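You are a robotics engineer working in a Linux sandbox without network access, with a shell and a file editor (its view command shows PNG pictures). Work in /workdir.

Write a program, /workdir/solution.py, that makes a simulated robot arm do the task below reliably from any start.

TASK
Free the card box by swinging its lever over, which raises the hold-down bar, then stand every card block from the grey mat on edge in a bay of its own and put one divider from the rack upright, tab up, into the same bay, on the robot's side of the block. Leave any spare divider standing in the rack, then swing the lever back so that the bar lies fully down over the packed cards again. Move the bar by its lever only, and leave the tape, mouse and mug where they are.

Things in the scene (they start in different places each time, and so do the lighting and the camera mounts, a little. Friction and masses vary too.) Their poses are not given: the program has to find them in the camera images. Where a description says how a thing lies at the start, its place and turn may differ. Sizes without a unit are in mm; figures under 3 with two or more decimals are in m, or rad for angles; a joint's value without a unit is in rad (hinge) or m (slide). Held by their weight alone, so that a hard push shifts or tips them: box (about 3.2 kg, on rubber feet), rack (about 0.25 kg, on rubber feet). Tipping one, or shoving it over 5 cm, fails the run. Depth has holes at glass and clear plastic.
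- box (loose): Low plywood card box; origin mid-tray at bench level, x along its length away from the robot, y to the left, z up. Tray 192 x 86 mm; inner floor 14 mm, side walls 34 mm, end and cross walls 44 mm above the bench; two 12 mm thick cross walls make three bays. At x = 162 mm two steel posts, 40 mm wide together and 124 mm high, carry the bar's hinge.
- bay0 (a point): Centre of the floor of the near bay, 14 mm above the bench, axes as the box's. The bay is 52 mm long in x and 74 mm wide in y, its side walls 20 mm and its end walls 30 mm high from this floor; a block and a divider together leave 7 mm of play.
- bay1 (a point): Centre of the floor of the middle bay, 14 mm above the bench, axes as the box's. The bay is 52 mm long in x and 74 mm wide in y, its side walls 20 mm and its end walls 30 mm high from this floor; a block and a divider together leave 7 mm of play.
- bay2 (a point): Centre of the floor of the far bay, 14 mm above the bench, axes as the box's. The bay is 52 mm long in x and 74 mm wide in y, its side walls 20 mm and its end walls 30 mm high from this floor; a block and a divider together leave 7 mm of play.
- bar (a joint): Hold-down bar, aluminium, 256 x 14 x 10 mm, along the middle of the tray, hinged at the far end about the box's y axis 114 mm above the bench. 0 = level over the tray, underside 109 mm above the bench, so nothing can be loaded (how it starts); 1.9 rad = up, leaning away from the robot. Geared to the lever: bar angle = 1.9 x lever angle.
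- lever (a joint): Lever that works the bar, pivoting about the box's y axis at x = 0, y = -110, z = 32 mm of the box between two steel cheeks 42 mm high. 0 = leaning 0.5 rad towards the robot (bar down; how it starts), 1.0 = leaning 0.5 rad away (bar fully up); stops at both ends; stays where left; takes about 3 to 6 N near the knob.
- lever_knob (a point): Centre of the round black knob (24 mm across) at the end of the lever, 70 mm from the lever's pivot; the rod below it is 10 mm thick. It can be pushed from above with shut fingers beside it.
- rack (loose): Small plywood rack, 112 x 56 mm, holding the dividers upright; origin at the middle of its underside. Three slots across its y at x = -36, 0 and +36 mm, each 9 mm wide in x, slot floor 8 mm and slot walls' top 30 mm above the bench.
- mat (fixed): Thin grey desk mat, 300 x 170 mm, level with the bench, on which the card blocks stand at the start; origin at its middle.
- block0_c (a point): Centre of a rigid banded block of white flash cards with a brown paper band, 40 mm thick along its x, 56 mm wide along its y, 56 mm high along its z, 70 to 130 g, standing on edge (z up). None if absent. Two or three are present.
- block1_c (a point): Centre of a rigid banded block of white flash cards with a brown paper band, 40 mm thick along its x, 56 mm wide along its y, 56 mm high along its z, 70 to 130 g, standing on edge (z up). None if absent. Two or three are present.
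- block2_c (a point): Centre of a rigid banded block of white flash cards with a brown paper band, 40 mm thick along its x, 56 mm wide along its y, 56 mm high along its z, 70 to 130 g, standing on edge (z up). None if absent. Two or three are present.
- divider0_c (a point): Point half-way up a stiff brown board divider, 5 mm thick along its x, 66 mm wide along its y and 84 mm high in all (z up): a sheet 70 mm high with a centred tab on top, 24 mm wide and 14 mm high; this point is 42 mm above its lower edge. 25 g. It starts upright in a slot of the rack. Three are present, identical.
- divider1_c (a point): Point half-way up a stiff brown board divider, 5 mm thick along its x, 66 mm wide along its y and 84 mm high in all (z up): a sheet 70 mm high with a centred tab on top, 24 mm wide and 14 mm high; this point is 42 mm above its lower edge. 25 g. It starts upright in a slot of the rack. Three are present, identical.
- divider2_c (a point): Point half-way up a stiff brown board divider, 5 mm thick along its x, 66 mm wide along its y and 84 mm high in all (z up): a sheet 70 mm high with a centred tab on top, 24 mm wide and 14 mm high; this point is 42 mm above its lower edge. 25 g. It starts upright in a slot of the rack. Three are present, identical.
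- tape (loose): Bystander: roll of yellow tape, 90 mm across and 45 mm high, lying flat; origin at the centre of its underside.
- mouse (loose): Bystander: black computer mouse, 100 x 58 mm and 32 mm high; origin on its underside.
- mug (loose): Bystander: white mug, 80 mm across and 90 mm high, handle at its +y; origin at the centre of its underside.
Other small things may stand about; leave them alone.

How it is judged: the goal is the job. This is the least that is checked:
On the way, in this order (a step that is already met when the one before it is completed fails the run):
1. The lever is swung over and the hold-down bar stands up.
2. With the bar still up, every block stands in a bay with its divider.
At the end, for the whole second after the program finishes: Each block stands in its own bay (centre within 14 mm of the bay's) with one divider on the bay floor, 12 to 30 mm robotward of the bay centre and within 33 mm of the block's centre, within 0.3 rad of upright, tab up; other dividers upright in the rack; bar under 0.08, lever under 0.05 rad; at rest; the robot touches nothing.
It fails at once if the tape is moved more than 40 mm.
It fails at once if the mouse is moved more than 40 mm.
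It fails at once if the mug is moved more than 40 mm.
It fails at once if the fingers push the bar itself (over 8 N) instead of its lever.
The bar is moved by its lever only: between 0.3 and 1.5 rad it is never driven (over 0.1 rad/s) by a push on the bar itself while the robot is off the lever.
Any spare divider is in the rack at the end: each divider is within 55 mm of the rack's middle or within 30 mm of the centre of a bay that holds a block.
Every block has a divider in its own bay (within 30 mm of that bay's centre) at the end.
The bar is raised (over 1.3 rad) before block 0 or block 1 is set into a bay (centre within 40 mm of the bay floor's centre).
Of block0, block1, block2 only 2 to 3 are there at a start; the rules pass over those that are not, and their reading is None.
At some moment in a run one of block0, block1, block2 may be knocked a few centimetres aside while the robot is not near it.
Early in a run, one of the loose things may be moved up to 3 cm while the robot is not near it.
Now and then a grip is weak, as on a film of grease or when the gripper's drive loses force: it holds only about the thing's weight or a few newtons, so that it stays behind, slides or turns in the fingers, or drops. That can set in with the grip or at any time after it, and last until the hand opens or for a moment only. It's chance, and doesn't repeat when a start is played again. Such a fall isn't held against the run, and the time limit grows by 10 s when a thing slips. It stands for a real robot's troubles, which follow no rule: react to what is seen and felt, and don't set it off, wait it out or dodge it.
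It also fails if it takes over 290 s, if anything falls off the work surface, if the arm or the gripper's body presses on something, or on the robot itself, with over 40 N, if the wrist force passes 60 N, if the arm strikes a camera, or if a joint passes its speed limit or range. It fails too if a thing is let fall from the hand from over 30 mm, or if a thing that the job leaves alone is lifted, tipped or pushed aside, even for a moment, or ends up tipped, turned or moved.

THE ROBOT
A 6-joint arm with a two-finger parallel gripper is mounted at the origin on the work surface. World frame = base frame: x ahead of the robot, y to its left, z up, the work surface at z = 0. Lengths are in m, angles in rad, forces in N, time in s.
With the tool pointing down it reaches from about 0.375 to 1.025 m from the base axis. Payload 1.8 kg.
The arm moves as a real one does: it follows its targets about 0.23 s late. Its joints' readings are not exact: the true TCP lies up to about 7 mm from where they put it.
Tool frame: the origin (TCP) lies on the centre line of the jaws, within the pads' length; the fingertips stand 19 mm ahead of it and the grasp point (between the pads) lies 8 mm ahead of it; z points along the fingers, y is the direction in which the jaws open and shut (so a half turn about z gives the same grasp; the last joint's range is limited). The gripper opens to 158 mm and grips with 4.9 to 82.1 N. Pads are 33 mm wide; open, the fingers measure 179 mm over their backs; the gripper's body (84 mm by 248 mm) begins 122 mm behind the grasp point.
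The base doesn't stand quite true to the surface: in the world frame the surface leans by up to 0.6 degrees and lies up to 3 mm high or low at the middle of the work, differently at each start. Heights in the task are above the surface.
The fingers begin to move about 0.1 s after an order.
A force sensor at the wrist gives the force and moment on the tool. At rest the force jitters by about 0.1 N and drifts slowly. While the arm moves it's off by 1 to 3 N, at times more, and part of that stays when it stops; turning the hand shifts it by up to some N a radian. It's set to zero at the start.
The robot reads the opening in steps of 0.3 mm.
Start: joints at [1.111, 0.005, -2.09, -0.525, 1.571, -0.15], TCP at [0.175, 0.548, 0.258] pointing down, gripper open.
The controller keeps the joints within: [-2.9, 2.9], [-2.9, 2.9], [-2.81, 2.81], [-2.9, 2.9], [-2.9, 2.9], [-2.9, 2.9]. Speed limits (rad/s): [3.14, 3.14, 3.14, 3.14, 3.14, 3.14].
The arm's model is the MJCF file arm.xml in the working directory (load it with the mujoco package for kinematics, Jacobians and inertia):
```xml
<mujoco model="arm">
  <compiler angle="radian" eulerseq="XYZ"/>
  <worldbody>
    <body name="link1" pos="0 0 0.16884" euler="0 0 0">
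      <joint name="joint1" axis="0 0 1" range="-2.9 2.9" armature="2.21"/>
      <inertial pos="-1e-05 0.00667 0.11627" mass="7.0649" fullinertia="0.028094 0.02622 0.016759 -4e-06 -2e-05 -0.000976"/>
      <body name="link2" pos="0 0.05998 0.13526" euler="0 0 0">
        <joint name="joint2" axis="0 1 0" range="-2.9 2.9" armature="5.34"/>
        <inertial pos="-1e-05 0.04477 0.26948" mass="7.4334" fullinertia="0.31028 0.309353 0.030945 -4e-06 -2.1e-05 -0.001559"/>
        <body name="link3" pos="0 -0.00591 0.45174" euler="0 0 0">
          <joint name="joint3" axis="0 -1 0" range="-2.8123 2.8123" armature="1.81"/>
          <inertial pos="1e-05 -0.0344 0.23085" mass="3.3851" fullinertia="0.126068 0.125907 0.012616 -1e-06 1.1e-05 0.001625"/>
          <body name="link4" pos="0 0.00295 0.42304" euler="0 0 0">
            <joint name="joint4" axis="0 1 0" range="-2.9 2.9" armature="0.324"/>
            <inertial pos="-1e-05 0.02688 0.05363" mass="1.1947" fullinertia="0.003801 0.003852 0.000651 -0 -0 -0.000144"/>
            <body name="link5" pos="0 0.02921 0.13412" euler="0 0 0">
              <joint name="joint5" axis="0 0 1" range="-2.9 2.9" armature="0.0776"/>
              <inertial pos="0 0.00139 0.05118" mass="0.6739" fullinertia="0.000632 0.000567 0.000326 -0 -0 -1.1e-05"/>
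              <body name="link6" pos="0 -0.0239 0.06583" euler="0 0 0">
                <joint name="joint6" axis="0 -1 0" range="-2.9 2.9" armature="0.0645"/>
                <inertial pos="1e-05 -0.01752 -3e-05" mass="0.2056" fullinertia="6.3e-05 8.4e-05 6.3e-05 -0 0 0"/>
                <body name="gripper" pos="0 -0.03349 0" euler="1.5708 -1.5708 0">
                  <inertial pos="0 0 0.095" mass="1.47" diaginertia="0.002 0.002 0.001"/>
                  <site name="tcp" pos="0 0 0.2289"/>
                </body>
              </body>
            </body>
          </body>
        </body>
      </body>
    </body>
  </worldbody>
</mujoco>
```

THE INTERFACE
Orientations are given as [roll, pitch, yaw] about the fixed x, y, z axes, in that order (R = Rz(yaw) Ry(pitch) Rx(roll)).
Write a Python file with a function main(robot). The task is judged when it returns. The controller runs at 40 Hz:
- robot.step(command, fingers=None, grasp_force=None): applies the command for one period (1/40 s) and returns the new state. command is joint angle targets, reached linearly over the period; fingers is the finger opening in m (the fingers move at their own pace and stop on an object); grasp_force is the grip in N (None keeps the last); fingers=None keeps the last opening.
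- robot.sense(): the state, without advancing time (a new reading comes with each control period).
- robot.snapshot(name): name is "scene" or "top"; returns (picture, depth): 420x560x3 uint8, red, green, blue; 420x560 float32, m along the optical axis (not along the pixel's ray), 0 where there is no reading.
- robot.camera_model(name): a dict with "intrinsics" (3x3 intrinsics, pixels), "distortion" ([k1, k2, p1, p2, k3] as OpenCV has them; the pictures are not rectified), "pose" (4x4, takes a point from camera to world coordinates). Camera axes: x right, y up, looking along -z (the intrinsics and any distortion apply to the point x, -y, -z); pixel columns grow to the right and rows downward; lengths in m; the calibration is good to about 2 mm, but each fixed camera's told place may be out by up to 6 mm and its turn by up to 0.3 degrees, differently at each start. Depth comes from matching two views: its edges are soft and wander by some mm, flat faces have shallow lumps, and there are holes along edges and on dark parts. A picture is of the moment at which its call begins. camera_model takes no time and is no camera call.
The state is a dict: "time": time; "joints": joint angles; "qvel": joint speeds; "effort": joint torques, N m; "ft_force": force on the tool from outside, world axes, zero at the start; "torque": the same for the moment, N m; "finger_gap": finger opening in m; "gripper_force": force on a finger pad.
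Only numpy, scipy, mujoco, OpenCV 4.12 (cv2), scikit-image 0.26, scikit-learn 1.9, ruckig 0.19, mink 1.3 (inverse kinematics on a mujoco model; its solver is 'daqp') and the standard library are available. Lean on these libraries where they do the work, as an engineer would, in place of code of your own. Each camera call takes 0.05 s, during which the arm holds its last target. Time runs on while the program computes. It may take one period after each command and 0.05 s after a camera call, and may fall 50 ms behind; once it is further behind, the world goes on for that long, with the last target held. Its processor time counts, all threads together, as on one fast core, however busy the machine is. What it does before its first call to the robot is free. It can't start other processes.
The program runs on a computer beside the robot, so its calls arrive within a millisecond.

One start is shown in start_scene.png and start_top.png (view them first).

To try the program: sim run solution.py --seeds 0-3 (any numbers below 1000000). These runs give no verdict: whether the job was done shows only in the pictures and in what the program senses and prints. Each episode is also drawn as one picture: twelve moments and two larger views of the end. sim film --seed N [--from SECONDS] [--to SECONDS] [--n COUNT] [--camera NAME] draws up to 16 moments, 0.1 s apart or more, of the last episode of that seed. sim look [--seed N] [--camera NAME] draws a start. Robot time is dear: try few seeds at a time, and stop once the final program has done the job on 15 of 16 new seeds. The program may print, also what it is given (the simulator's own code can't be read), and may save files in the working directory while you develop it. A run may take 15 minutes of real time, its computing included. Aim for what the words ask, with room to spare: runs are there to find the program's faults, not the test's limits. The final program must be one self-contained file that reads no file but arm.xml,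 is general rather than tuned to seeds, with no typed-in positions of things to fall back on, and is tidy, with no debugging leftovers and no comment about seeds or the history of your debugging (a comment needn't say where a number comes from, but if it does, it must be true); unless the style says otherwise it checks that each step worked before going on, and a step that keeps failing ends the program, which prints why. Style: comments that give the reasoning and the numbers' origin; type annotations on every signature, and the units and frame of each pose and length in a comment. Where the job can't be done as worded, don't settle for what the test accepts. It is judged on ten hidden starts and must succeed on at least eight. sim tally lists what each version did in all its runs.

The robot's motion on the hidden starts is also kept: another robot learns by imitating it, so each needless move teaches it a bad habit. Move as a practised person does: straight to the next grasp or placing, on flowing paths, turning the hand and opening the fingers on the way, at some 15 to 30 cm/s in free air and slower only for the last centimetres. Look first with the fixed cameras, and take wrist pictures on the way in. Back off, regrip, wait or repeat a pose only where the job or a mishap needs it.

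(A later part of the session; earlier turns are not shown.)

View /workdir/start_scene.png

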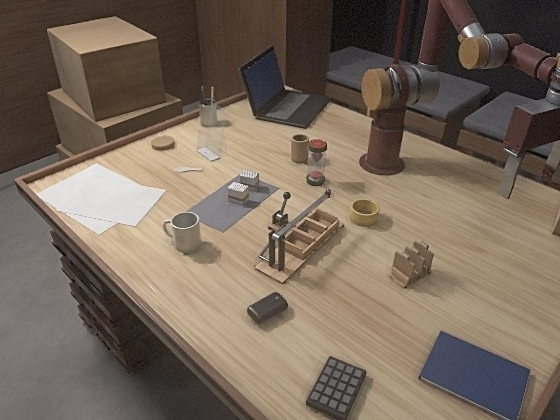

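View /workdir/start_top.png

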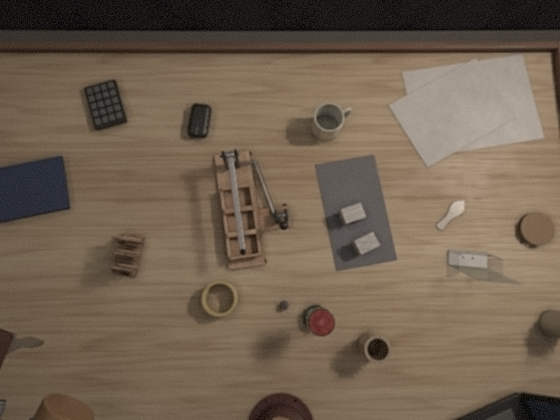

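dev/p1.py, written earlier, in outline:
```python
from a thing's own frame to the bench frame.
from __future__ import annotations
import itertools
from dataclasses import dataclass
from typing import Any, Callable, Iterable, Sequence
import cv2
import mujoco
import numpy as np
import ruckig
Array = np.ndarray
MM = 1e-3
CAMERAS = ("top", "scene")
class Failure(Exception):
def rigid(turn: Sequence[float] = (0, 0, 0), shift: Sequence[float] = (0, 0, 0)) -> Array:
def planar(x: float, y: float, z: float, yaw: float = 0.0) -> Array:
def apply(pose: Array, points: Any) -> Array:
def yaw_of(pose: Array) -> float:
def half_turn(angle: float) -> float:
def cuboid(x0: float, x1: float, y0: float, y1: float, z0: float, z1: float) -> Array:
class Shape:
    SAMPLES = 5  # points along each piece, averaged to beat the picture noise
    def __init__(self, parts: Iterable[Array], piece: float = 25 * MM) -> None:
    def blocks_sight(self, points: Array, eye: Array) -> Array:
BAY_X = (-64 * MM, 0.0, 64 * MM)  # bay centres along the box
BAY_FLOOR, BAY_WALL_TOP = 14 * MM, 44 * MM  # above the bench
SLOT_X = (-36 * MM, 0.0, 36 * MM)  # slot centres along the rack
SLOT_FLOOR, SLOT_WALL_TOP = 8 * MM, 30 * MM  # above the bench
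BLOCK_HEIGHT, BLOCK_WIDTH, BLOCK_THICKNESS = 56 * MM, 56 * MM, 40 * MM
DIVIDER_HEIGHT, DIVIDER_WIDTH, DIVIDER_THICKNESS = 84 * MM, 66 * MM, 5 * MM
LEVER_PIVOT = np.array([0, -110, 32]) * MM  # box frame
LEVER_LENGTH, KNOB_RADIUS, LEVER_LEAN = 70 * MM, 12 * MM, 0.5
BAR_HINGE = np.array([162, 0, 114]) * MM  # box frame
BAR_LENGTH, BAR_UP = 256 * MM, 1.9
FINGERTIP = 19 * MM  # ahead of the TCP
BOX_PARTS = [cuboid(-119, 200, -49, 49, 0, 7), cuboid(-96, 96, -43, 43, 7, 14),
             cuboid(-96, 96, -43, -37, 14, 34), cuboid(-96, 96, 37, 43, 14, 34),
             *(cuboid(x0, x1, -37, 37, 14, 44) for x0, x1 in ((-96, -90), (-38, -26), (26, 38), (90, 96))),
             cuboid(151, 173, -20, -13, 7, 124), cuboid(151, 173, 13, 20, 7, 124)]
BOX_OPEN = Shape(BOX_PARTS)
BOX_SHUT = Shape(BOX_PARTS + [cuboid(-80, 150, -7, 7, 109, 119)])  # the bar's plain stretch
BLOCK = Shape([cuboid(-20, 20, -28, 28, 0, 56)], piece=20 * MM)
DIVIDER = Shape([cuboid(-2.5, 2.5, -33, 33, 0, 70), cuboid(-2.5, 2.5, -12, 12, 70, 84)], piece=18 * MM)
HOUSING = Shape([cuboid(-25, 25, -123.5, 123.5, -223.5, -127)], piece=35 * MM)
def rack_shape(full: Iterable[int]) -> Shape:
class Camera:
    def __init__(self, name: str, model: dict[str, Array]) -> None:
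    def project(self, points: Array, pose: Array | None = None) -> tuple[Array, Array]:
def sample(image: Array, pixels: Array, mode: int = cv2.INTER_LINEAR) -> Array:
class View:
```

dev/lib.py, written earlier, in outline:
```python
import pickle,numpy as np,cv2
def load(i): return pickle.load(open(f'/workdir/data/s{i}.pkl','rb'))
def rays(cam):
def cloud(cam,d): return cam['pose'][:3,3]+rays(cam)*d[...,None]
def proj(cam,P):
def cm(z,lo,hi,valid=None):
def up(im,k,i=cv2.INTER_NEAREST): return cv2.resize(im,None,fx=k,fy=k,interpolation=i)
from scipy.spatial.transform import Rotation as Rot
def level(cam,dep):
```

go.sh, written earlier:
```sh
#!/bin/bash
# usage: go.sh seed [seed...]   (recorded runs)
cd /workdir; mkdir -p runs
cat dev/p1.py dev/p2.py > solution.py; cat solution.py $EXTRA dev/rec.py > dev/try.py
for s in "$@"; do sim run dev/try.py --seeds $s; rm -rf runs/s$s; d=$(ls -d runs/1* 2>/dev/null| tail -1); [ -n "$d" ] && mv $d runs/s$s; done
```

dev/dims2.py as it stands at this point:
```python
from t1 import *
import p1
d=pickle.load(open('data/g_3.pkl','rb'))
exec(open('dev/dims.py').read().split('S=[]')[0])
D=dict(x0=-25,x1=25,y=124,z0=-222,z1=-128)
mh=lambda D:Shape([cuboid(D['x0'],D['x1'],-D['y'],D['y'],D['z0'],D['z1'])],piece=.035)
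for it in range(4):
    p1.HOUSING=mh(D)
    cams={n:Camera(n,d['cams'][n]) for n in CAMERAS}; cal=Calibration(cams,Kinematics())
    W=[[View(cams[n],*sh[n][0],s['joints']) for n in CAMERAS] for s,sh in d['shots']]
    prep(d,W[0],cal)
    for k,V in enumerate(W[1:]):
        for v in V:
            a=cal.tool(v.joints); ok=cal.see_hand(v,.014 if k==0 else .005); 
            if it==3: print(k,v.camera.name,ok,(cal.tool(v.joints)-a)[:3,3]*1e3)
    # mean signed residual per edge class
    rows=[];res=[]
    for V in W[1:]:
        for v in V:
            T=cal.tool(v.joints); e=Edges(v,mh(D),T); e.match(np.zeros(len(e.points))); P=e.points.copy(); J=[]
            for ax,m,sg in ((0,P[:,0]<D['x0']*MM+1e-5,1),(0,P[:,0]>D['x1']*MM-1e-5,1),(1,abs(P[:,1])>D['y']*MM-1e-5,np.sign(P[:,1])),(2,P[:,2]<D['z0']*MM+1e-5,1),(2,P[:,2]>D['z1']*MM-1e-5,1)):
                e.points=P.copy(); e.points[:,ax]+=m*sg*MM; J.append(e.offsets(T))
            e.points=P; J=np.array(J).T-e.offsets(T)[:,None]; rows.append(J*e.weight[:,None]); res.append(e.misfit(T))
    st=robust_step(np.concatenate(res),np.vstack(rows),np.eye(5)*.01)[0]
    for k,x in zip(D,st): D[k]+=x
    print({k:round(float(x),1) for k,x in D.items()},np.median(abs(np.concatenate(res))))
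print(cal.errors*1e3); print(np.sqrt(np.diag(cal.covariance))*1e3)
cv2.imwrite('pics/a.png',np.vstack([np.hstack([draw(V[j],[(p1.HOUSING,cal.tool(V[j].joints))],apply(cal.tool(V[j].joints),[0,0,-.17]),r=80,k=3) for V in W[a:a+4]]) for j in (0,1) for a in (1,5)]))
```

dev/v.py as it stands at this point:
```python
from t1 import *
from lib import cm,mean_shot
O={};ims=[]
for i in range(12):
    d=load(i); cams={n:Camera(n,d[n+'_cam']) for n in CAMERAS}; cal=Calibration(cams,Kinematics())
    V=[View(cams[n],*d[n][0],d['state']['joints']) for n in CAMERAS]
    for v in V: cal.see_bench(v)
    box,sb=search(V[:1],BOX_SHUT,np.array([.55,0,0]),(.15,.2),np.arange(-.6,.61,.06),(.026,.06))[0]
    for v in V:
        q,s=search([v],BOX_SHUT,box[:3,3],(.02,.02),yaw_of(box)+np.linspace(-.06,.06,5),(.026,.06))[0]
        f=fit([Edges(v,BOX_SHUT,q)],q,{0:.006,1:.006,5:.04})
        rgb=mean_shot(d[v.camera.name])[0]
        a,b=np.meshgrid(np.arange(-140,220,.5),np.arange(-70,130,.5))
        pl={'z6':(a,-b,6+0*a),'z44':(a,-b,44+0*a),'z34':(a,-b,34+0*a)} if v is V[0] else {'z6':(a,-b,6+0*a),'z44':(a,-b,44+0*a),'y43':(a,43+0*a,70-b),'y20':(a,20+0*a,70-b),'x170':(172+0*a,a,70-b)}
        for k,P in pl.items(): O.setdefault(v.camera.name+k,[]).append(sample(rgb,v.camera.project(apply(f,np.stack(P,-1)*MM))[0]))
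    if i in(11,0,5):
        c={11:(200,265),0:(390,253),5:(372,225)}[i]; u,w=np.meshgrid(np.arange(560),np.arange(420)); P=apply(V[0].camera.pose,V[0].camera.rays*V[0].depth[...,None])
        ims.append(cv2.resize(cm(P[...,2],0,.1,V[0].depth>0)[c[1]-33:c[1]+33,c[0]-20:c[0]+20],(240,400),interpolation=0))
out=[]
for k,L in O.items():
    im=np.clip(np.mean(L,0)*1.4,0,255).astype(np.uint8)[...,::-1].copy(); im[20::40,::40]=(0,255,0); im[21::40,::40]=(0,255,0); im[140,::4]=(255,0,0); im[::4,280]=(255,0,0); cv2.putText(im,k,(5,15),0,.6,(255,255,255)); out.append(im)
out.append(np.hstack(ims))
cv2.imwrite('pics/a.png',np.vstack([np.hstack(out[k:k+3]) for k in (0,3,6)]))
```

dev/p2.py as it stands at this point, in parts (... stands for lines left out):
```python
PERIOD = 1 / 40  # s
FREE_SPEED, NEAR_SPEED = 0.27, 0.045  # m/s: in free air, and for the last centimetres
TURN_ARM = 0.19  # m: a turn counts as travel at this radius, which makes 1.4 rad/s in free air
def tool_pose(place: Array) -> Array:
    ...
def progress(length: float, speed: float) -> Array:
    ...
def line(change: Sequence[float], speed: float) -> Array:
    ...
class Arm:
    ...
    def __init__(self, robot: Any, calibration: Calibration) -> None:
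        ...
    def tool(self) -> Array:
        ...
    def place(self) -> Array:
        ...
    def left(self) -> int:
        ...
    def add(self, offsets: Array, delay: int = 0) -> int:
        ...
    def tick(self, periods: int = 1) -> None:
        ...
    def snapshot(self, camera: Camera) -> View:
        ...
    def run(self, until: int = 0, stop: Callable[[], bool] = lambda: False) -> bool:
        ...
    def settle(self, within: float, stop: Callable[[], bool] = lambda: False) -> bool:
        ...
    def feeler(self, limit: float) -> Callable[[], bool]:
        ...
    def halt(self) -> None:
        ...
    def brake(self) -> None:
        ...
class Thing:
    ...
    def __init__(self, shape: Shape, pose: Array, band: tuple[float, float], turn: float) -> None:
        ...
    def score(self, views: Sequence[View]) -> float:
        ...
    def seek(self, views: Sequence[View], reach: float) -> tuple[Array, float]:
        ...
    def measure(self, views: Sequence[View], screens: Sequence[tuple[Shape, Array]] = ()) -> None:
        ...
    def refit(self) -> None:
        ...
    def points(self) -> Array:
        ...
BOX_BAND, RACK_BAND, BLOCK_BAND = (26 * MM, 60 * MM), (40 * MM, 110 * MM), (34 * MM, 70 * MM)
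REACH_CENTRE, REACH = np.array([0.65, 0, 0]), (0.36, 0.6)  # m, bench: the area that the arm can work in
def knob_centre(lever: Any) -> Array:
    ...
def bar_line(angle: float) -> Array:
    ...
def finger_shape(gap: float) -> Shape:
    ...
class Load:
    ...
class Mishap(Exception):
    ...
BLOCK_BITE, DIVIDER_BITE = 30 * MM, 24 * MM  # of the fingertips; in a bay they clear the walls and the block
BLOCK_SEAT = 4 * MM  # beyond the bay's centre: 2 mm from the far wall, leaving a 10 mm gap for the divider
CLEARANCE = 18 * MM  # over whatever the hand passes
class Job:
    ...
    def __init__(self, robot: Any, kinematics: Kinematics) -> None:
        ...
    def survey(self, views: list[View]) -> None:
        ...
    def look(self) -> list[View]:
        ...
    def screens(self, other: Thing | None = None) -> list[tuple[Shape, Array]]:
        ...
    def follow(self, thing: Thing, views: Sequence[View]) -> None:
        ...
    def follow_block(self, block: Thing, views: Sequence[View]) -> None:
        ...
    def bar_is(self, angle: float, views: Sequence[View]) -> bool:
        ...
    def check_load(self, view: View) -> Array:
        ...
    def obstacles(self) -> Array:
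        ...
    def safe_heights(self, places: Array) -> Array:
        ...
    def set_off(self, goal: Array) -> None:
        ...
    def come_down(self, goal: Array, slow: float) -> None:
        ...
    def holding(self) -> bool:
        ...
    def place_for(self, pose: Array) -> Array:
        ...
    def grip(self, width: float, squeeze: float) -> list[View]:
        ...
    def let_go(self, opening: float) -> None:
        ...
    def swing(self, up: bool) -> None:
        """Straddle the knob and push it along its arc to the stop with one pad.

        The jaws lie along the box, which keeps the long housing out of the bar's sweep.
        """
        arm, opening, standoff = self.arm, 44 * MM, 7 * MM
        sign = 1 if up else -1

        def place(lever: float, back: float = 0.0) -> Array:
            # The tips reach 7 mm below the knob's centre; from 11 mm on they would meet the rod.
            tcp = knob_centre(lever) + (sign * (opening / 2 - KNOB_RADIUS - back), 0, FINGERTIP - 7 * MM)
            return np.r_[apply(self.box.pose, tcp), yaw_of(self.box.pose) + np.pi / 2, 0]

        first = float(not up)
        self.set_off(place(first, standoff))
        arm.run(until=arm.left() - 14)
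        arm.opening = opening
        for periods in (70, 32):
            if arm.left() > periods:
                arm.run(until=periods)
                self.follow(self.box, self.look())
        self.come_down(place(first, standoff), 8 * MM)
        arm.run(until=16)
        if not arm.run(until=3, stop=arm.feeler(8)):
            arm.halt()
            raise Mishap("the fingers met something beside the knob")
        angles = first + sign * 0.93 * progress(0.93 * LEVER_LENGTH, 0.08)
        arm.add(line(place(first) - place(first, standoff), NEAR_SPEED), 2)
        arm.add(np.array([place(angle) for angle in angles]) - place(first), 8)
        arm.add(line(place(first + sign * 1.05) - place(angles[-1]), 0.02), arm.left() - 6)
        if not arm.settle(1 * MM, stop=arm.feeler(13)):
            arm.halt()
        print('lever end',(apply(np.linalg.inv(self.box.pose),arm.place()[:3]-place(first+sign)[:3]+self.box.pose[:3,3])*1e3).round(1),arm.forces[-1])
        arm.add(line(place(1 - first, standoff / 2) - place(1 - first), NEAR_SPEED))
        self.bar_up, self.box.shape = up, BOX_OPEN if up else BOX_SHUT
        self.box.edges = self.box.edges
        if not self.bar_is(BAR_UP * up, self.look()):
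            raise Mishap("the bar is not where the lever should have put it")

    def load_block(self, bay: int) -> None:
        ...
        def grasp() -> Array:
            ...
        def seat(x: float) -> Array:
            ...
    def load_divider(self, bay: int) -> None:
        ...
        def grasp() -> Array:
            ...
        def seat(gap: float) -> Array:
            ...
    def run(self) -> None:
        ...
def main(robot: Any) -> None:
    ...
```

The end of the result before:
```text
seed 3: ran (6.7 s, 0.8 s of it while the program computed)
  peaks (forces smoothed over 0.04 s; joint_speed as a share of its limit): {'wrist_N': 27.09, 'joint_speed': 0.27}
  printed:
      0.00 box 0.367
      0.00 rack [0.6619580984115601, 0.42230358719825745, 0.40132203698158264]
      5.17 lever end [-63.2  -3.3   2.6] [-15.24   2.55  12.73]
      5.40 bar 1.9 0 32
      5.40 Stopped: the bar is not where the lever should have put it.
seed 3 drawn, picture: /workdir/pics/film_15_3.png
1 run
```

```bash
cd /workdir; cat > dev/lg.py <<'E'
import sys,pickle,numpy as np
from p1 import *
np.set_printoptions(precision=1,suppress=True,linewidth=200,floatmode='fixed')
d=pickle.load(open(f'runs/s{sys.argv[1]}/log.pkl','rb')); K=Kinematics(); a,b=map(float,sys.argv[2:4]); st=int(sys.argv[4]) if len(sys.argv)>4 else 1
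for q,f,s in d['log'][::st]:
    if a<=s['time']<=b: print(f"{s['time']:.3f}",K.forward(q)[:3,3]*1e3,K.forward(s['joints'])[:3,3]*1e3,'F',s['ft_force'],'gap',f,round(s['finger_gap']*1e3,1),round(s['gripper_force'],1))
E
python dev/lg.py 3 3.6 5.4; sim film --seed 3 --from 4.2 --to 5.4 --n 4
```

View /workdir/pics/film_15_3.png

```text
3.600 [487.6 -50.2 237.9] [458.0   4.2 239.9] F [-1.7  0.4  0.5] gap 0.044 43.9 0.0
3.625 [490.7 -56.2 237.6] [461.2  -1.2 239.7] F [-0.0  0.7 -0.0] gap 0.044 43.9 0.0
3.650 [493.9 -62.0 237.1] [464.4  -7.2 239.6] F [1.0 0.2 0.3] gap 0.044 43.9 0.0
3.675 [497.0 -67.8 236.3] [467.5 -13.7 239.4] F [-0.1 -0.1  0.3] gap 0.044 43.9 0.0
3.700 [500.2 -73.7 235.1] [470.6 -20.0 239.3] F [ 0.8 -0.4 -0.1] gap 0.044 43.9 0.0
3.725 [503.2 -79.5 233.3] [473.8 -25.9 239.2] F [0.3 0.3 0.8] gap 0.044 43.9 0.0
3.750 [506.2 -85.1 230.9] [477.1 -31.7 239.0] F [-0.7  0.3  0.4] gap 0.044 43.9 0.0
3.775 [509.0 -90.4 227.8] [480.3 -37.6 238.8] F [0.8 0.5 1.0] gap 0.044 43.9 0.0
3.800 [511.5 -95.3 224.2] [483.6 -43.7 238.4] F [ 0.8  1.5 -0.1] gap 0.044 43.9 0.0
3.825 [513.8 -99.6 219.9] [486.9 -49.8 237.9] F [1.0 0.1 0.1] gap 0.044 43.9 0.0
3.850 [ 515.8 -103.3  215.1] [490.2 -55.7 237.2] F [-0.5 -1.1  0.6] gap 0.044 43.9 0.0
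3.875 [ 517.6 -106.6  209.6] [493.4 -61.6 236.1] F [-0.5  0.3  0.7] gap 0.044 43.9 0.0
3.900 [ 519.0 -109.2  203.7] [496.6 -67.2 234.6] F [ 0.7 -0.2  1.6] gap 0.044 43.9 0.0
3.925 [ 520.2 -111.3  197.4] [499.7 -72.8 232.7] F [1.4 0.4 2.7] gap 0.044 43.9 0.0
3.950 [ 521.0 -112.9  190.8] [502.6 -78.1 230.3] F [ 0.8 -0.9  1.8] gap 0.044 43.9 0.0
3.975 [ 521.7 -113.9  184.1] [505.3 -83.0 227.4] F [ 0.3 -2.5  2.8] gap 0.044 43.9 0.0
4.000 [ 522.1 -114.6  177.3] [507.8 -87.6 223.9] F [ 0.8 -2.4  2.3] gap 0.044 43.9 0.0
4.025 [ 522.3 -114.9  170.6] [510.0 -91.8 219.8] F [ 1.4 -2.3  1.3] gap 0.044 43.9 0.0
4.050 [ 522.4 -115.0  163.8] [512.0 -95.6 215.3] F [ 0.1 -1.7  1.8] gap 0.044 43.9 0.0
4.075 [ 522.5 -115.1  157.1] [513.9 -98.9 210.5] F [-1.0 -1.4 -0.5] gap 0.044 43.9 0.0
4.100 [ 522.6 -115.1  150.5] [ 516.0 -102.0  205.7] F [ 0.0 -0.9 -0.4] gap 0.044 43.9 0.0
4.125 [ 522.6 -115.1  144.2] [ 518.4 -104.8  201.0] F [ 1.5 -0.7  0.2] gap 0.044 43.9 0.0
4.150 [ 522.7 -115.1  138.3] [ 520.4 -107.3  196.2] F [ 2.0 -1.5  0.3] gap 0.044 43.9 0.0
4.175 [ 522.7 -115.0  132.8] [ 522.0 -109.4  190.9] F [ 1.8 -1.1  1.0] gap 0.044 43.9 0.0
4.200 [ 522.8 -115.0  127.9] [ 523.1 -110.8  184.9] F [ 3.5 -0.8  0.7] gap 0.044 43.9 0.0
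4.225 [ 522.8 -115.0  123.7] [ 523.7 -111.8  178.5] F [ 2.7 -0.4  0.4] gap 0.044 43.9 0.0
4.250 [ 522.8 -115.0  120.0] [ 523.9 -112.6  171.8] F [ 1.0 -1.3 -0.3] gap 0.044 43.9 0.0
4.275 [ 522.9 -115.0  117.0] [ 523.8 -113.2  165.2] F [ 1.5 -0.3 -0.2] gap 0.044 43.9 0.0
4.300 [ 522.9 -115.0  114.6] [ 523.7 -113.7  158.8] F [ 1.0 -0.6 -0.7] gap 0.044 43.9 0.0
4.325 [ 522.9 -115.0  112.9] [ 523.7 -114.0  152.8] F [ 0.9 -1.0 -2.4] gap 0.044 43.9 0.0
4.350 [ 522.9 -115.0  111.5] [ 523.7 -114.3  147.3] F [-0.1 -1.5 -2.2] gap 0.044 43.9 0.0
4.375 [ 522.9 -115.0  110.4] [ 523.8 -114.4  142.2] F [ 0.4 -0.6 -1.4] gap 0.044 43.9 0.0
4.400 [ 522.9 -115.0  109.4] [ 523.8 -114.6  137.6] F [ 0.7 -0.2 -1.0] gap 0.044 43.9 0.0
4.425 [ 522.9 -115.0  108.3] [ 523.9 -114.8  133.5] F [ 0.2  0.2 -1.3] gap 0.044 43.9 0.0
4.450 [ 522.9 -115.0  107.2] [ 523.9 -114.9  129.8] F [-0.8 -0.2 -0.6] gap 0.044 43.9 0.0
4.475 [ 522.9 -115.0  106.1] [ 523.9 -115.0  126.6] F [-0.2  0.7 -0.7] gap 0.044 43.9 0.0
4.500 [ 523.0 -115.0  105.0] [ 524.0 -115.0  123.9] F [-0.6  0.4 -1.4] gap 0.044 43.9 0.0
4.525 [ 523.0 -115.0  104.0] [ 524.1 -115.1  121.5] F [-0.3  0.5 -0.7] gap 0.044 43.9 0.0
4.550 [ 523.0 -115.0  103.1] [ 524.3 -115.2  119.5] F [-0.2  0.9 -0.6] gap 0.044 43.9 0.0
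4.575 [ 523.0 -115.0  102.6] [ 524.6 -115.3  117.7] F [-0.2  0.4 -0.2] gap 0.044 43.9 0.0
4.600 [ 523.0 -115.0  102.4] [ 524.9 -115.3  116.0] F [0.0 0.2 0.1] gap 0.044 43.9 0.0
4.625 [ 523.0 -115.0  102.3] [ 525.0 -115.3  114.4] F [-0.5  0.3  0.1] gap 0.044 43.9 0.0
4.650 [ 523.0 -115.0  102.3] [ 525.0 -115.3  112.8] F [0.3 0.1 0.1] gap 0.044 43.9 0.0
4.675 [ 523.1 -115.0  102.3] [ 524.9 -115.3  111.3] F [ 0.2  0.1 -0.2] gap 0.044 43.9 0.0
4.700 [ 523.5 -115.0  102.3] [ 524.6 -115.2  109.8] F [0.3 0.3 0.3] gap 0.044 43.9 0.0
4.725 [ 524.1 -115.0  102.4] [ 524.3 -115.2  108.5] F [-0.1  0.5 -1.1] gap 0.044 43.9 0.0
4.750 [ 525.0 -115.0  102.4] [ 524.1 -115.1  107.4] F [ 0.0  0.0 -0.7] gap 0.044 43.9 0.0
4.775 [ 526.1 -114.9  102.4] [ 523.9 -115.0  106.5] F [-0.7 -0.0 -1.0] gap 0.044 43.9 0.0
4.800 [ 527.2 -114.9  102.4] [ 523.9 -115.0  105.8] F [-0.5 -0.0 -1.4] gap 0.044 43.9 0.0
4.825 [ 528.3 -114.9  102.5] [ 524.0 -115.0  105.3] F [-0.5  0.4 -0.6] gap 0.044 43.9 0.0
4.850 [ 529.5 -114.8  102.6] [ 524.3 -115.0  104.9] F [-0.3  0.5 -0.8] gap 0.044 43.9 0.0
4.875 [ 530.6 -114.8  103.0] [ 524.5 -115.1  104.5] F [ 0.5  0.6 -0.1] gap 0.044 43.9 0.0
4.900 [ 531.9 -114.8  103.5] [ 524.5 -115.1  103.9] F [-0.2  0.2  0.3] gap 0.044 43.9 0.0
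4.925 [ 533.3 -114.7  104.1] [ 524.2 -115.0  103.1] F [ 0.5  0.0 -0.5] gap 0.044 43.9 0.0
4.950 [ 534.9 -114.7  104.9] [ 523.8 -114.8  102.2] F [-1.7  0.4 -0.6] gap 0.044 43.9 0.0
4.975 [ 536.7 -114.6  105.7] [ 523.8 -114.7  101.4] F [-1.5  0.6 -1.4] gap 0.044 43.9 0.0
5.000 [ 538.5 -114.6  106.4] [ 524.3 -114.8  101.0] F [-1.5  0.5 -2.3] gap 0.044 43.9 0.0
5.025 [ 540.4 -114.5  107.1] [ 525.5 -115.3  101.3] F [-0.4  0.4 -2.2] gap 0.044 43.9 0.0
5.050 [ 542.3 -114.5  107.8] [ 527.2 -116.1  102.1] F [-0.8 -0.3 -1.8] gap 0.044 43.9 0.0
5.075 [ 544.2 -114.4  108.4] [ 529.4 -117.0  103.3] F [ 0.7 -1.2 -0.3] gap 0.044 43.9 0.0
5.100 [ 546.1 -114.4  108.9] [ 531.6 -117.8  104.5] F [-0.5 -1.8  0.0] gap 0.044 43.9 0.0
5.125 [ 548.0 -114.3  109.4] [ 533.0 -118.1  105.1] F [-4.5  1.2  2.7] gap 0.044 43.9 3.0
5.150 [ 550.0 -114.2  109.8] [ 533.7 -118.1  105.2] F [-9.5  2.4  9.4] gap 0.044 44.2 4.9
5.175 [ 552.0 -114.2  110.2] [ 534.0 -118.1  105.1] F [-15.2   2.5  12.7] gap 0.044 44.2 7.3
5.200 [ 533.8 -118.1  105.1] [ 534.5 -118.1  105.1] F [-21.4   4.1  20.4] gap 0.044 44.2 10.3
5.275 [ 532.9 -118.1  105.1] [ 539.0 -118.6  106.9] F [-11.1   0.9  12.9] gap 0.044 44.2 6.7
5.300 [ 531.7 -118.0  105.1] [ 540.5 -118.7  107.7] F [-3.3 -0.8  6.8] gap 0.044 44.2 2.9
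5.375 [ 530.8 -117.9  105.2] [ 540.0 -116.4  106.7] F [ 1.4  1.6 -0.6] gap 0.044 43.9 0.0
5.400 [ 530.9 -117.9  105.1] [ 539.3 -116.0  106.1] F [ 1.2  1.6 -0.3] gap 0.044 43.9 0.0
picture: /workdir/pics/part_0_3.png
```

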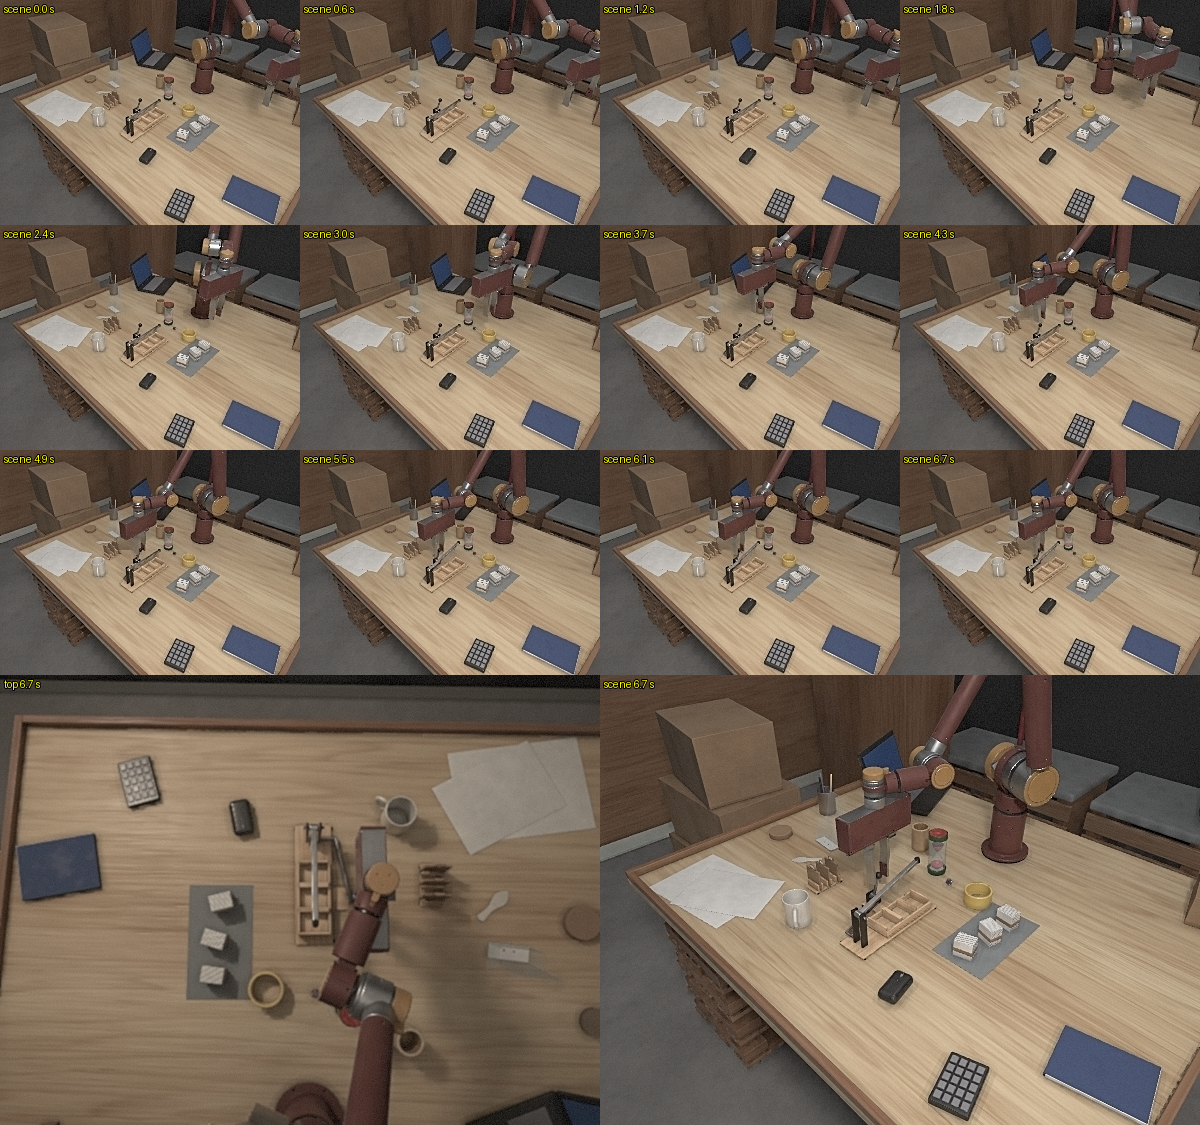

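```bash
cd /workdir; cat >> dev/lib.py <<'E'
def plot(series,t,W=1800,H=230,names=None):
    out=[]
    for k,S in enumerate(series):
        im=np.full((H,W,3),255,np.uint8); lo=min(np.min(s) for s in S); hi=max(np.max(s) for s in S)+1e-9
        X=(t-t[0])/(t[-1]-t[0])*(W-1); Y=lambda s:(H-10)-(s-lo)/(hi-lo)*(H-20)
        for x in np.arange(np.ceil(t[0]),t[-1]): u=int(np.interp(x,t,X)); im[:,u]=225; cv2.putText(im,str(int(x)),(u,H-2),0,.35,(90,90,90))
        if lo<0<hi: im[int(Y(0))]=170
        for s,c in zip(S,((0,0,220),(0,150,0),(220,0,0),(0,0,0),(200,0,200))): cv2.polylines(im,[np.c_[X,Y(s)].astype(np.int32)],False,c,1,cv2.LINE_AA)
        cv2.putText(im,f'{names[k] if names else k} [{lo:.3g},{hi:.3g}]',(5,14),0,.5,(0,0,0)); im[-1]=0; out.append(im)
    return np.vstack(out)
E
cat > dev/v.py <<'E'
from lib import *
from scipy.optimize import least_squares
from scipy.signal import lfilter
d=pickle.load(open('data/g_3.pkl','rb'))['log']
t=np.array([s['time'] for x,q,s in d]); C=np.array([q for x,q,s in d]); Q=np.array([s['joints'] for x,q,s in d]); E=np.array([s['effort'] for x,q,s in d]); V=np.array([s['qvel'] for x,q,s in d])
t=np.arange(len(t))*.025
def model(p,c):
    x=np.interp(t-p[0],t,c)-c[0]
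    for T in p[1:]: a=np.exp(-.025/T); x=lfilter([1-a],[1,-a],x)
    return x+c[0]
S=[]
for j in range(6):
    r=least_squares(lambda p:model(p,C[:,j])-Q[:,j],[.05,.1,.05],bounds=(1e-3,1)); print(j,r.x,r.fun.std())
    S.append([-r.fun*1e3,np.gradient(model(r.x,C[:,j]),t).clip(-.5,.5)*8])
cv2.imwrite('pics/a.png',plot(S,t))
E
python dev/v.py
```

View /workdir/pics/a.png

```text
0 [0.11653891 0.10970807 0.00140948] 0.0007330929404903959
1 [0.16387812 0.08158434 0.00108311] 0.001151761995015651
2 [0.125      0.1178065  0.00726243] 0.001708622489570746
3 [0.07157152 0.09150183 0.09150342] 0.002620521498509863
4 [0.05 0.1  0.05] 0.00028238040137908865
5 [0.06891572 0.12121019 0.04986077] 0.0007052491474122145
```

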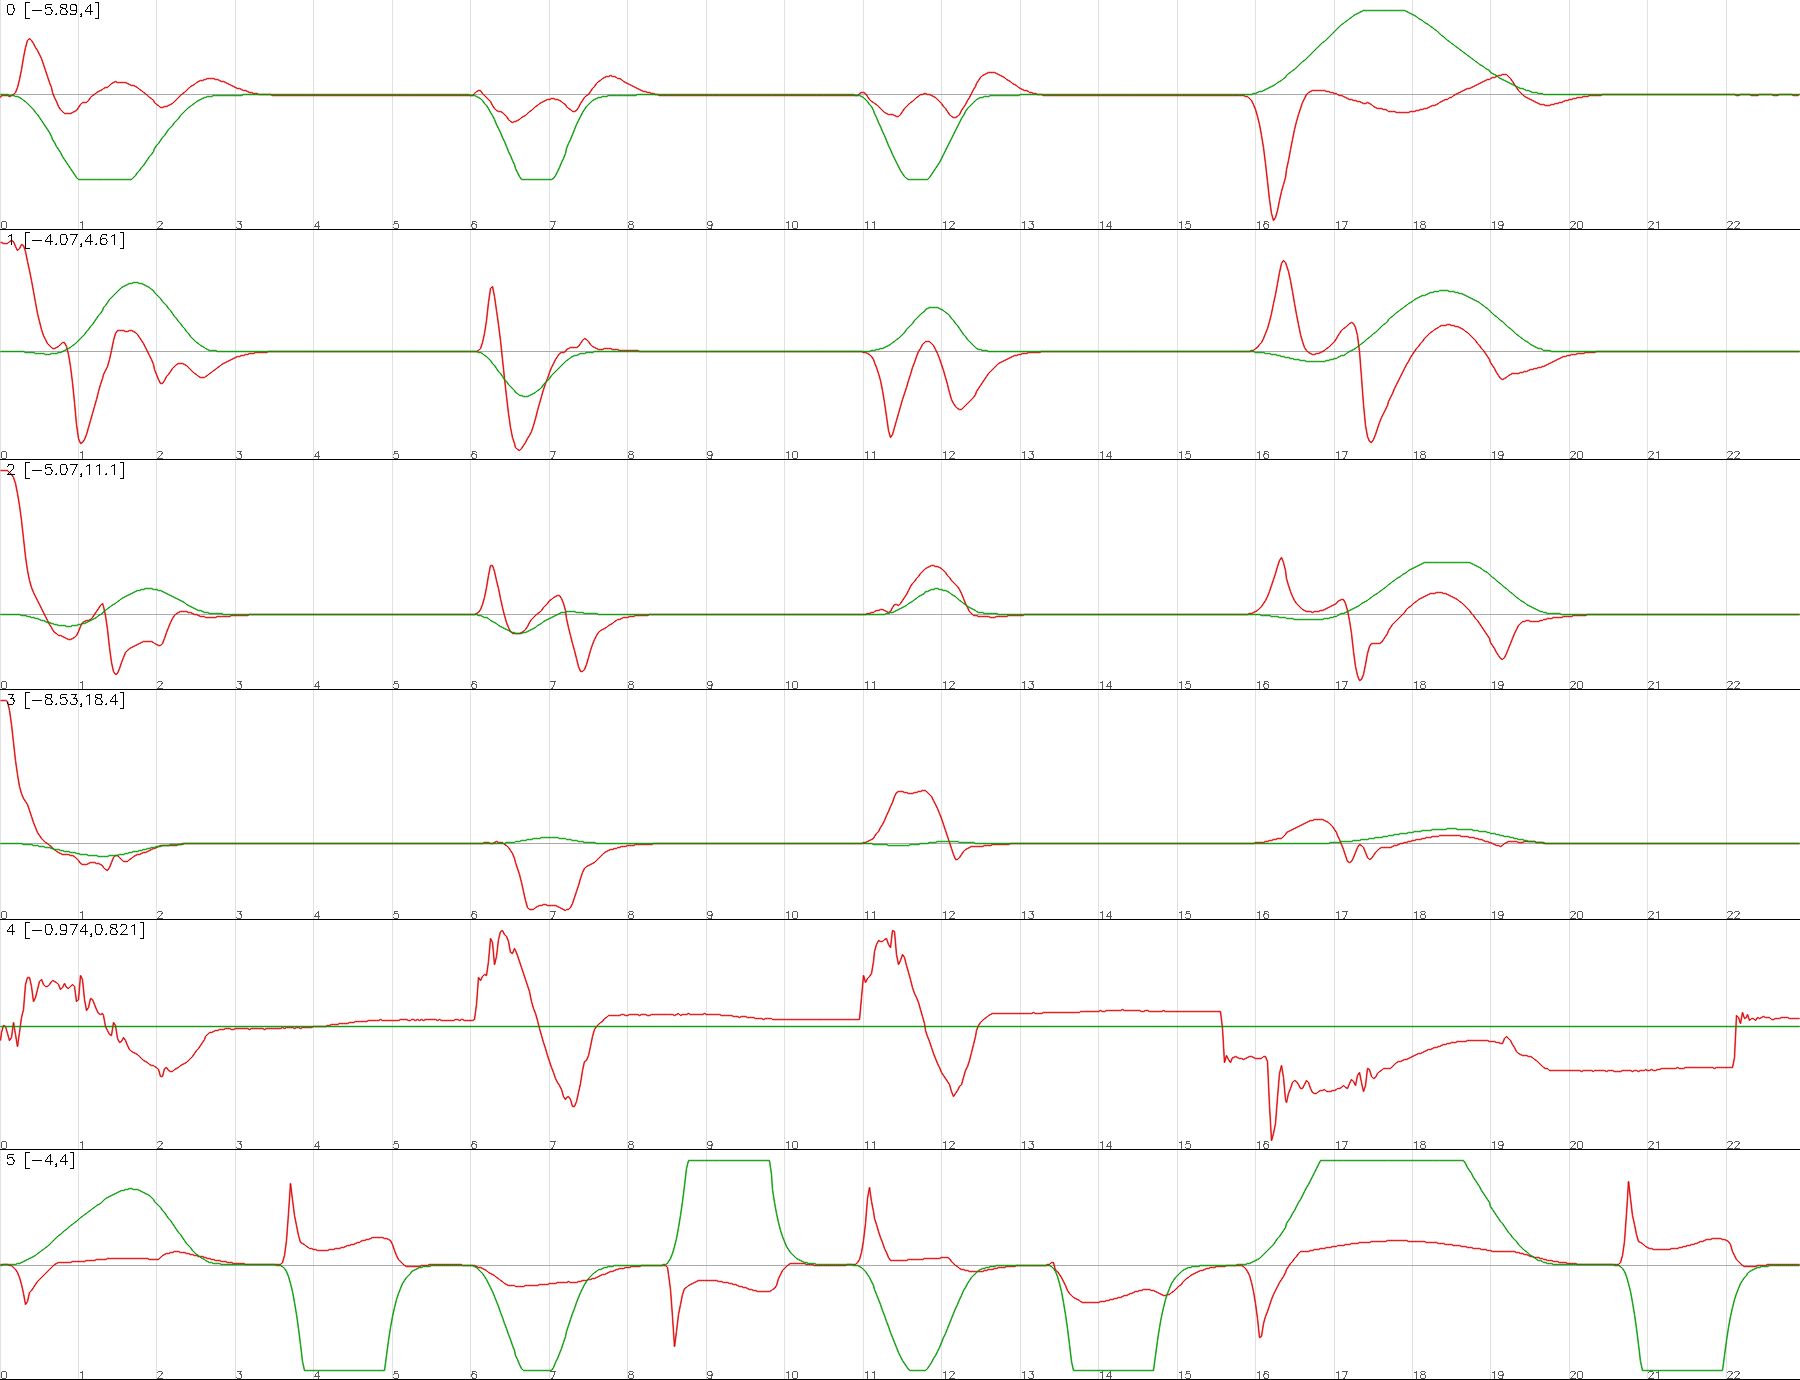

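```bash
cd /workdir; python - <<'E'
s=open('dev/p2.py').read()
s=s.replace('''            # The tips reach 7 mm below the knob's centre; from 11 mm on they would meet the rod.
            tcp = knob_centre(lever) + (sign * (opening / 2 - KNOB_RADIUS - back), 0, FINGERTIP - 7 * MM)
''','''            # While the knob climbs, a pad that rubbed on it would jam it, so the pad climbs faster
            # than the ball's skin. It ends 6 mm below the centre; from 11 mm on it would meet the rod.
            bite = np.interp(abs(lever - first), (0, 0.5), (15 * MM, 6 * MM))
            tcp = knob_centre(lever) + (sign * (opening / 2 - KNOB_RADIUS - back), 0, FINGERTIP - bite)
''')
s=s.replace("        first = float(not up)\n","").replace("sign = 1 if up else -1","first, sign = (0.0, 1) if up else (1.0, -1)")
s=s.replace("0.93 * LEVER_LENGTH, 0.08","0.93 * LEVER_LENGTH, 0.06")
open('dev/p2.py','w').write(s)
E
dev/go.sh 3; python dev/lg.py 3 4.8 7 2
```

```text
seed 3: ran (36.83 s, 0.62 s of it while the program computed)
  peaks (forces smoothed over 0.04 s; joint_speed as a share of its limit): {'wrist_N': 34.7, 'joint_speed': 0.58}
  printed:
      0.00 box 0.365
      0.00 rack [0.7115915417671204, 0.4365631341934204, 0.42351529002189636]
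      6.17 lever end [ 1.1  0.4 -2.3] [-9.5   1.58  9.57]
      6.39 bar 1.9 31 0
      8.19 block score 0.802
      9.64 grip [-0.04 -0.   47.37]
     10.72 in hand [-2.2  0.  -1.3] [ 0.   -0.03  0.  ] 17 0.75
     12.44 block seated [ 4.1 -0.4  0.4] [ 0.31 -0.88 -1.23]
     13.77 block score 0.817
     15.17 grip [ 0.03 -0.   46.04]
     16.19 in hand [-3.7 -0.  -1.9] [-0.    0.05  0.  ] 17 0.73
     17.87 block seated [ 4.1 -0.2  0.4] [-0.13 -0.45 -1.19]
     19.12 block score 0.839
     20.49 grip [-1.27 -0.   46.64]
     21.42 in hand [ 0.1 -0.  -1.1] [ 0.   -0.05  0.  ] 18 0.78
     23.09 block seated [ 3.9 -0.1  0.5] [ 0.28 -0.62 -1.57]
     25.97 grip [ 1.3  -0.32 79.8 ]
     26.02 block in bay [68.9  0.3 14. ] vs placed [1.  0.4] -0.066 0.715
     27.22 in hand [-0.   0.9 -3.9] [ 0.06  0.   -0.  ] 13 0.62
     29.34 divider seated [-0.7  0.7  0.8] [-1.75  1.52  5.03]
     30.79 moved False [-0.01 -0.  ]
     32.19 grip [-0.54 -1.31 80.39]
     32.24 block in bay [ 4.2  0.9 14. ] vs placed [0.3 0.9] -0.0 0.668
     33.47 in hand [  0.    0.2 -10.6] [ 0.05 -0.   -0.  ] 19 0.55
     35.29 divider seated [ 0.2 -0.8 12. ] [-2.44 -0.4   9.09]
     35.29 Stopped: divider blocked.
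seed 3 drawn, picture: /workdir/pics/film_16_3.png
1 run
4.817 [ 558.9 -116.1  110.6] [ 544.6 -119.3  104.3] F [-8.1  2.3  5.8] gap 0.044 44.2 3.8
4.867 [ 561.9 -116.0  111.6] [ 547.9 -119.2  106.0] F [-6.8  2.5  4.5] gap 0.044 44.2 3.2
4.917 [ 564.9 -115.9  112.5] [ 550.8 -119.1  107.4] F [-6.3  1.8  3.3] gap 0.044 44.2 2.9
4.967 [ 567.9 -115.8  112.5] [ 553.7 -118.9  108.5] F [-5.8  1.3  3.0] gap 0.044 44.2 2.6
5.017 [ 570.9 -115.7  112.4] [ 556.7 -118.8  109.6] F [-4.5  1.1  2.0] gap 0.044 44.2 2.4
5.067 [ 573.9 -115.6  112.1] [ 559.7 -118.7  110.5] F [-4.1  0.5  3.1] gap 0.044 44.2 2.3
5.117 [ 576.9 -115.5  111.7] [ 563.0 -118.6  111.3] F [-4.5  0.5  3.9] gap 0.044 44.2 2.4
5.167 [ 579.8 -115.4  111.1] [ 566.5 -118.5  112.0] F [-4.5  0.5  4.3] gap 0.044 44.2 2.2
5.217 [ 582.7 -115.3  110.4] [ 570.0 -118.4  112.4] F [-4.0 -0.7  3.8] gap 0.044 44.2 1.9
5.267 [ 585.6 -115.2  109.7] [ 573.2 -118.2  112.3] F [-2.7 -0.9  2.7] gap 0.044 44.2 1.7
5.317 [ 588.5 -115.1  108.7] [ 576.1 -117.9  111.8] F [-2.9 -1.6  3.3] gap 0.044 44.2 1.6
5.367 [ 591.2 -115.0  107.7] [ 579.0 -117.3  111.1] F [-2.4 -0.8  3.1] gap 0.044 43.9 1.5
5.417 [ 593.4 -115.0  106.8] [ 581.9 -116.7  110.3] F [-3.0 -0.5  2.8] gap 0.044 43.9 1.4
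5.467 [ 594.9 -114.9  106.1] [ 584.8 -116.2  109.5] F [-2.8 -0.4  1.7] gap 0.044 43.9 1.3
5.517 [ 595.9 -114.9  105.6] [ 587.6 -115.7  108.7] F [-2.5 -0.4  1.6] gap 0.044 43.9 1.1
5.567 [ 596.8 -114.9  105.1] [ 590.0 -115.3  107.8] F [-1.3 -0.6  1.7] gap 0.044 43.9 1.0
5.617 [ 597.7 -114.8  104.7] [ 591.9 -115.0  106.9] F [-1.4 -0.4  1.2] gap 0.044 43.9 0.9
5.667 [ 598.6 -114.8  104.2] [ 593.5 -114.7  106.2] F [-1.7 -0.5  1.8] gap 0.044 43.9 0.8
5.717 [ 599.5 -114.8  103.7] [ 594.8 -114.5  105.6] F [-1.9  0.1  2.0] gap 0.044 43.9 0.8
5.767 [ 600.4 -114.7  103.3] [ 595.9 -114.4  105.0] F [-1.8 -0.2  1.6] gap 0.044 43.9 0.7
5.817 [ 601.2 -114.7  102.8] [ 596.9 -114.3  104.5] F [-1.1 -0.4  1.1] gap 0.044 43.9 0.7
5.867 [ 601.6 -114.7  102.6] [ 597.8 -114.2  104.0] F [-1.5  0.2  1.2] gap 0.044 43.9 0.7
5.917 [ 601.6 -114.7  102.6] [ 598.7 -114.1  103.5] F [-2.0  0.0  0.9] gap 0.044 43.9 0.6
5.967 [ 601.6 -114.7  102.6] [ 599.4 -114.1  103.0] F [-2.3  0.9  3.0] gap 0.044 43.9 1.5
6.017 [ 601.6 -114.7  102.6] [ 599.5 -114.2  102.5] F [-4.5  0.3  3.4] gap 0.044 43.9 2.1
6.067 [ 601.6 -114.7  102.6] [ 599.6 -114.3  102.2] F [-6.8  0.6  6.0] gap 0.044 44.2 3.2
6.117 [ 601.6 -114.7  102.6] [ 599.7 -114.3  102.1] F [-8.4  0.9  8.2] gap 0.044 44.2 4.1
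6.167 [ 601.6 -114.7  102.6] [ 599.8 -114.3  102.1] F [-9.5  1.6  9.6] gap 0.044 44.2 4.6
6.267 [ 598.7 -114.3  102.1] [ 599.8 -114.3  102.1] F [-10.1   1.6  10.2] gap 0.044 44.2 4.9
6.367 [ 596.4 -113.8  102.1] [ 599.8 -114.3  102.1] F [-10.1   1.4  10.2] gap 0.044 44.2 4.9
6.417 [ 596.6 -113.6  102.3] [ 599.8 -114.3  102.1] F [-10.0   1.6  10.1] gap 0.044 44.2 4.9
6.467 [ 596.8 -113.5  102.5] [ 599.6 -114.4  101.9] F [-5.4 -0.2  5.4] gap 0.044 44.2 2.6
6.517 [ 596.9 -113.4  103.1] [ 599.3 -113.9  101.2] F [-1.3 -1.3  0.3] gap 0.044 44.2 0.4
6.567 [ 597.0 -113.3  104.9] [ 599.1 -113.1  100.9] F [-0.2  0.3 -0.0] gap 0.044 43.9 0.0
6.617 [ 597.0 -113.3  108.9] [ 598.7 -112.7  100.8] F [0.5 0.8 0.1] gap 0.044 43.9 0.0
6.667 [ 596.9 -113.3  114.9] [ 597.9 -113.0  101.0] F [-0.0  0.0 -1.0] gap 0.044 43.9 0.0
6.717 [ 596.9 -113.3  122.3] [ 597.9 -112.9  102.6] F [-0.8  0.2 -2.2] gap 0.044 43.9 0.0
6.767 [ 596.8 -113.3  130.0] [ 598.7 -112.8  106.4] F [ 1.2  1.6 -0.6] gap 0.044 43.9 0.0
6.817 [ 596.6 -113.1  137.3] [ 598.0 -113.0  110.7] F [ 0.7 -0.9  0.3] gap 0.076 43.9 0.0
6.867 [ 596.0 -112.3  143.2] [ 595.7 -112.2  114.6] F [-0.3 -0.2 -1.8] gap 0.076 43.9 0.0
6.917 [ 594.4 -110.0  146.9] [ 594.3 -111.2  119.7] F [ 0.6  0.5 -1.7] gap 0.076 46.1 0.0
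6.967 [ 591.4 -105.7  148.5] [ 594.6 -111.6  126.6] F [ 0.5  1.1 -0.6] gap 0.076 56.2 0.0
```

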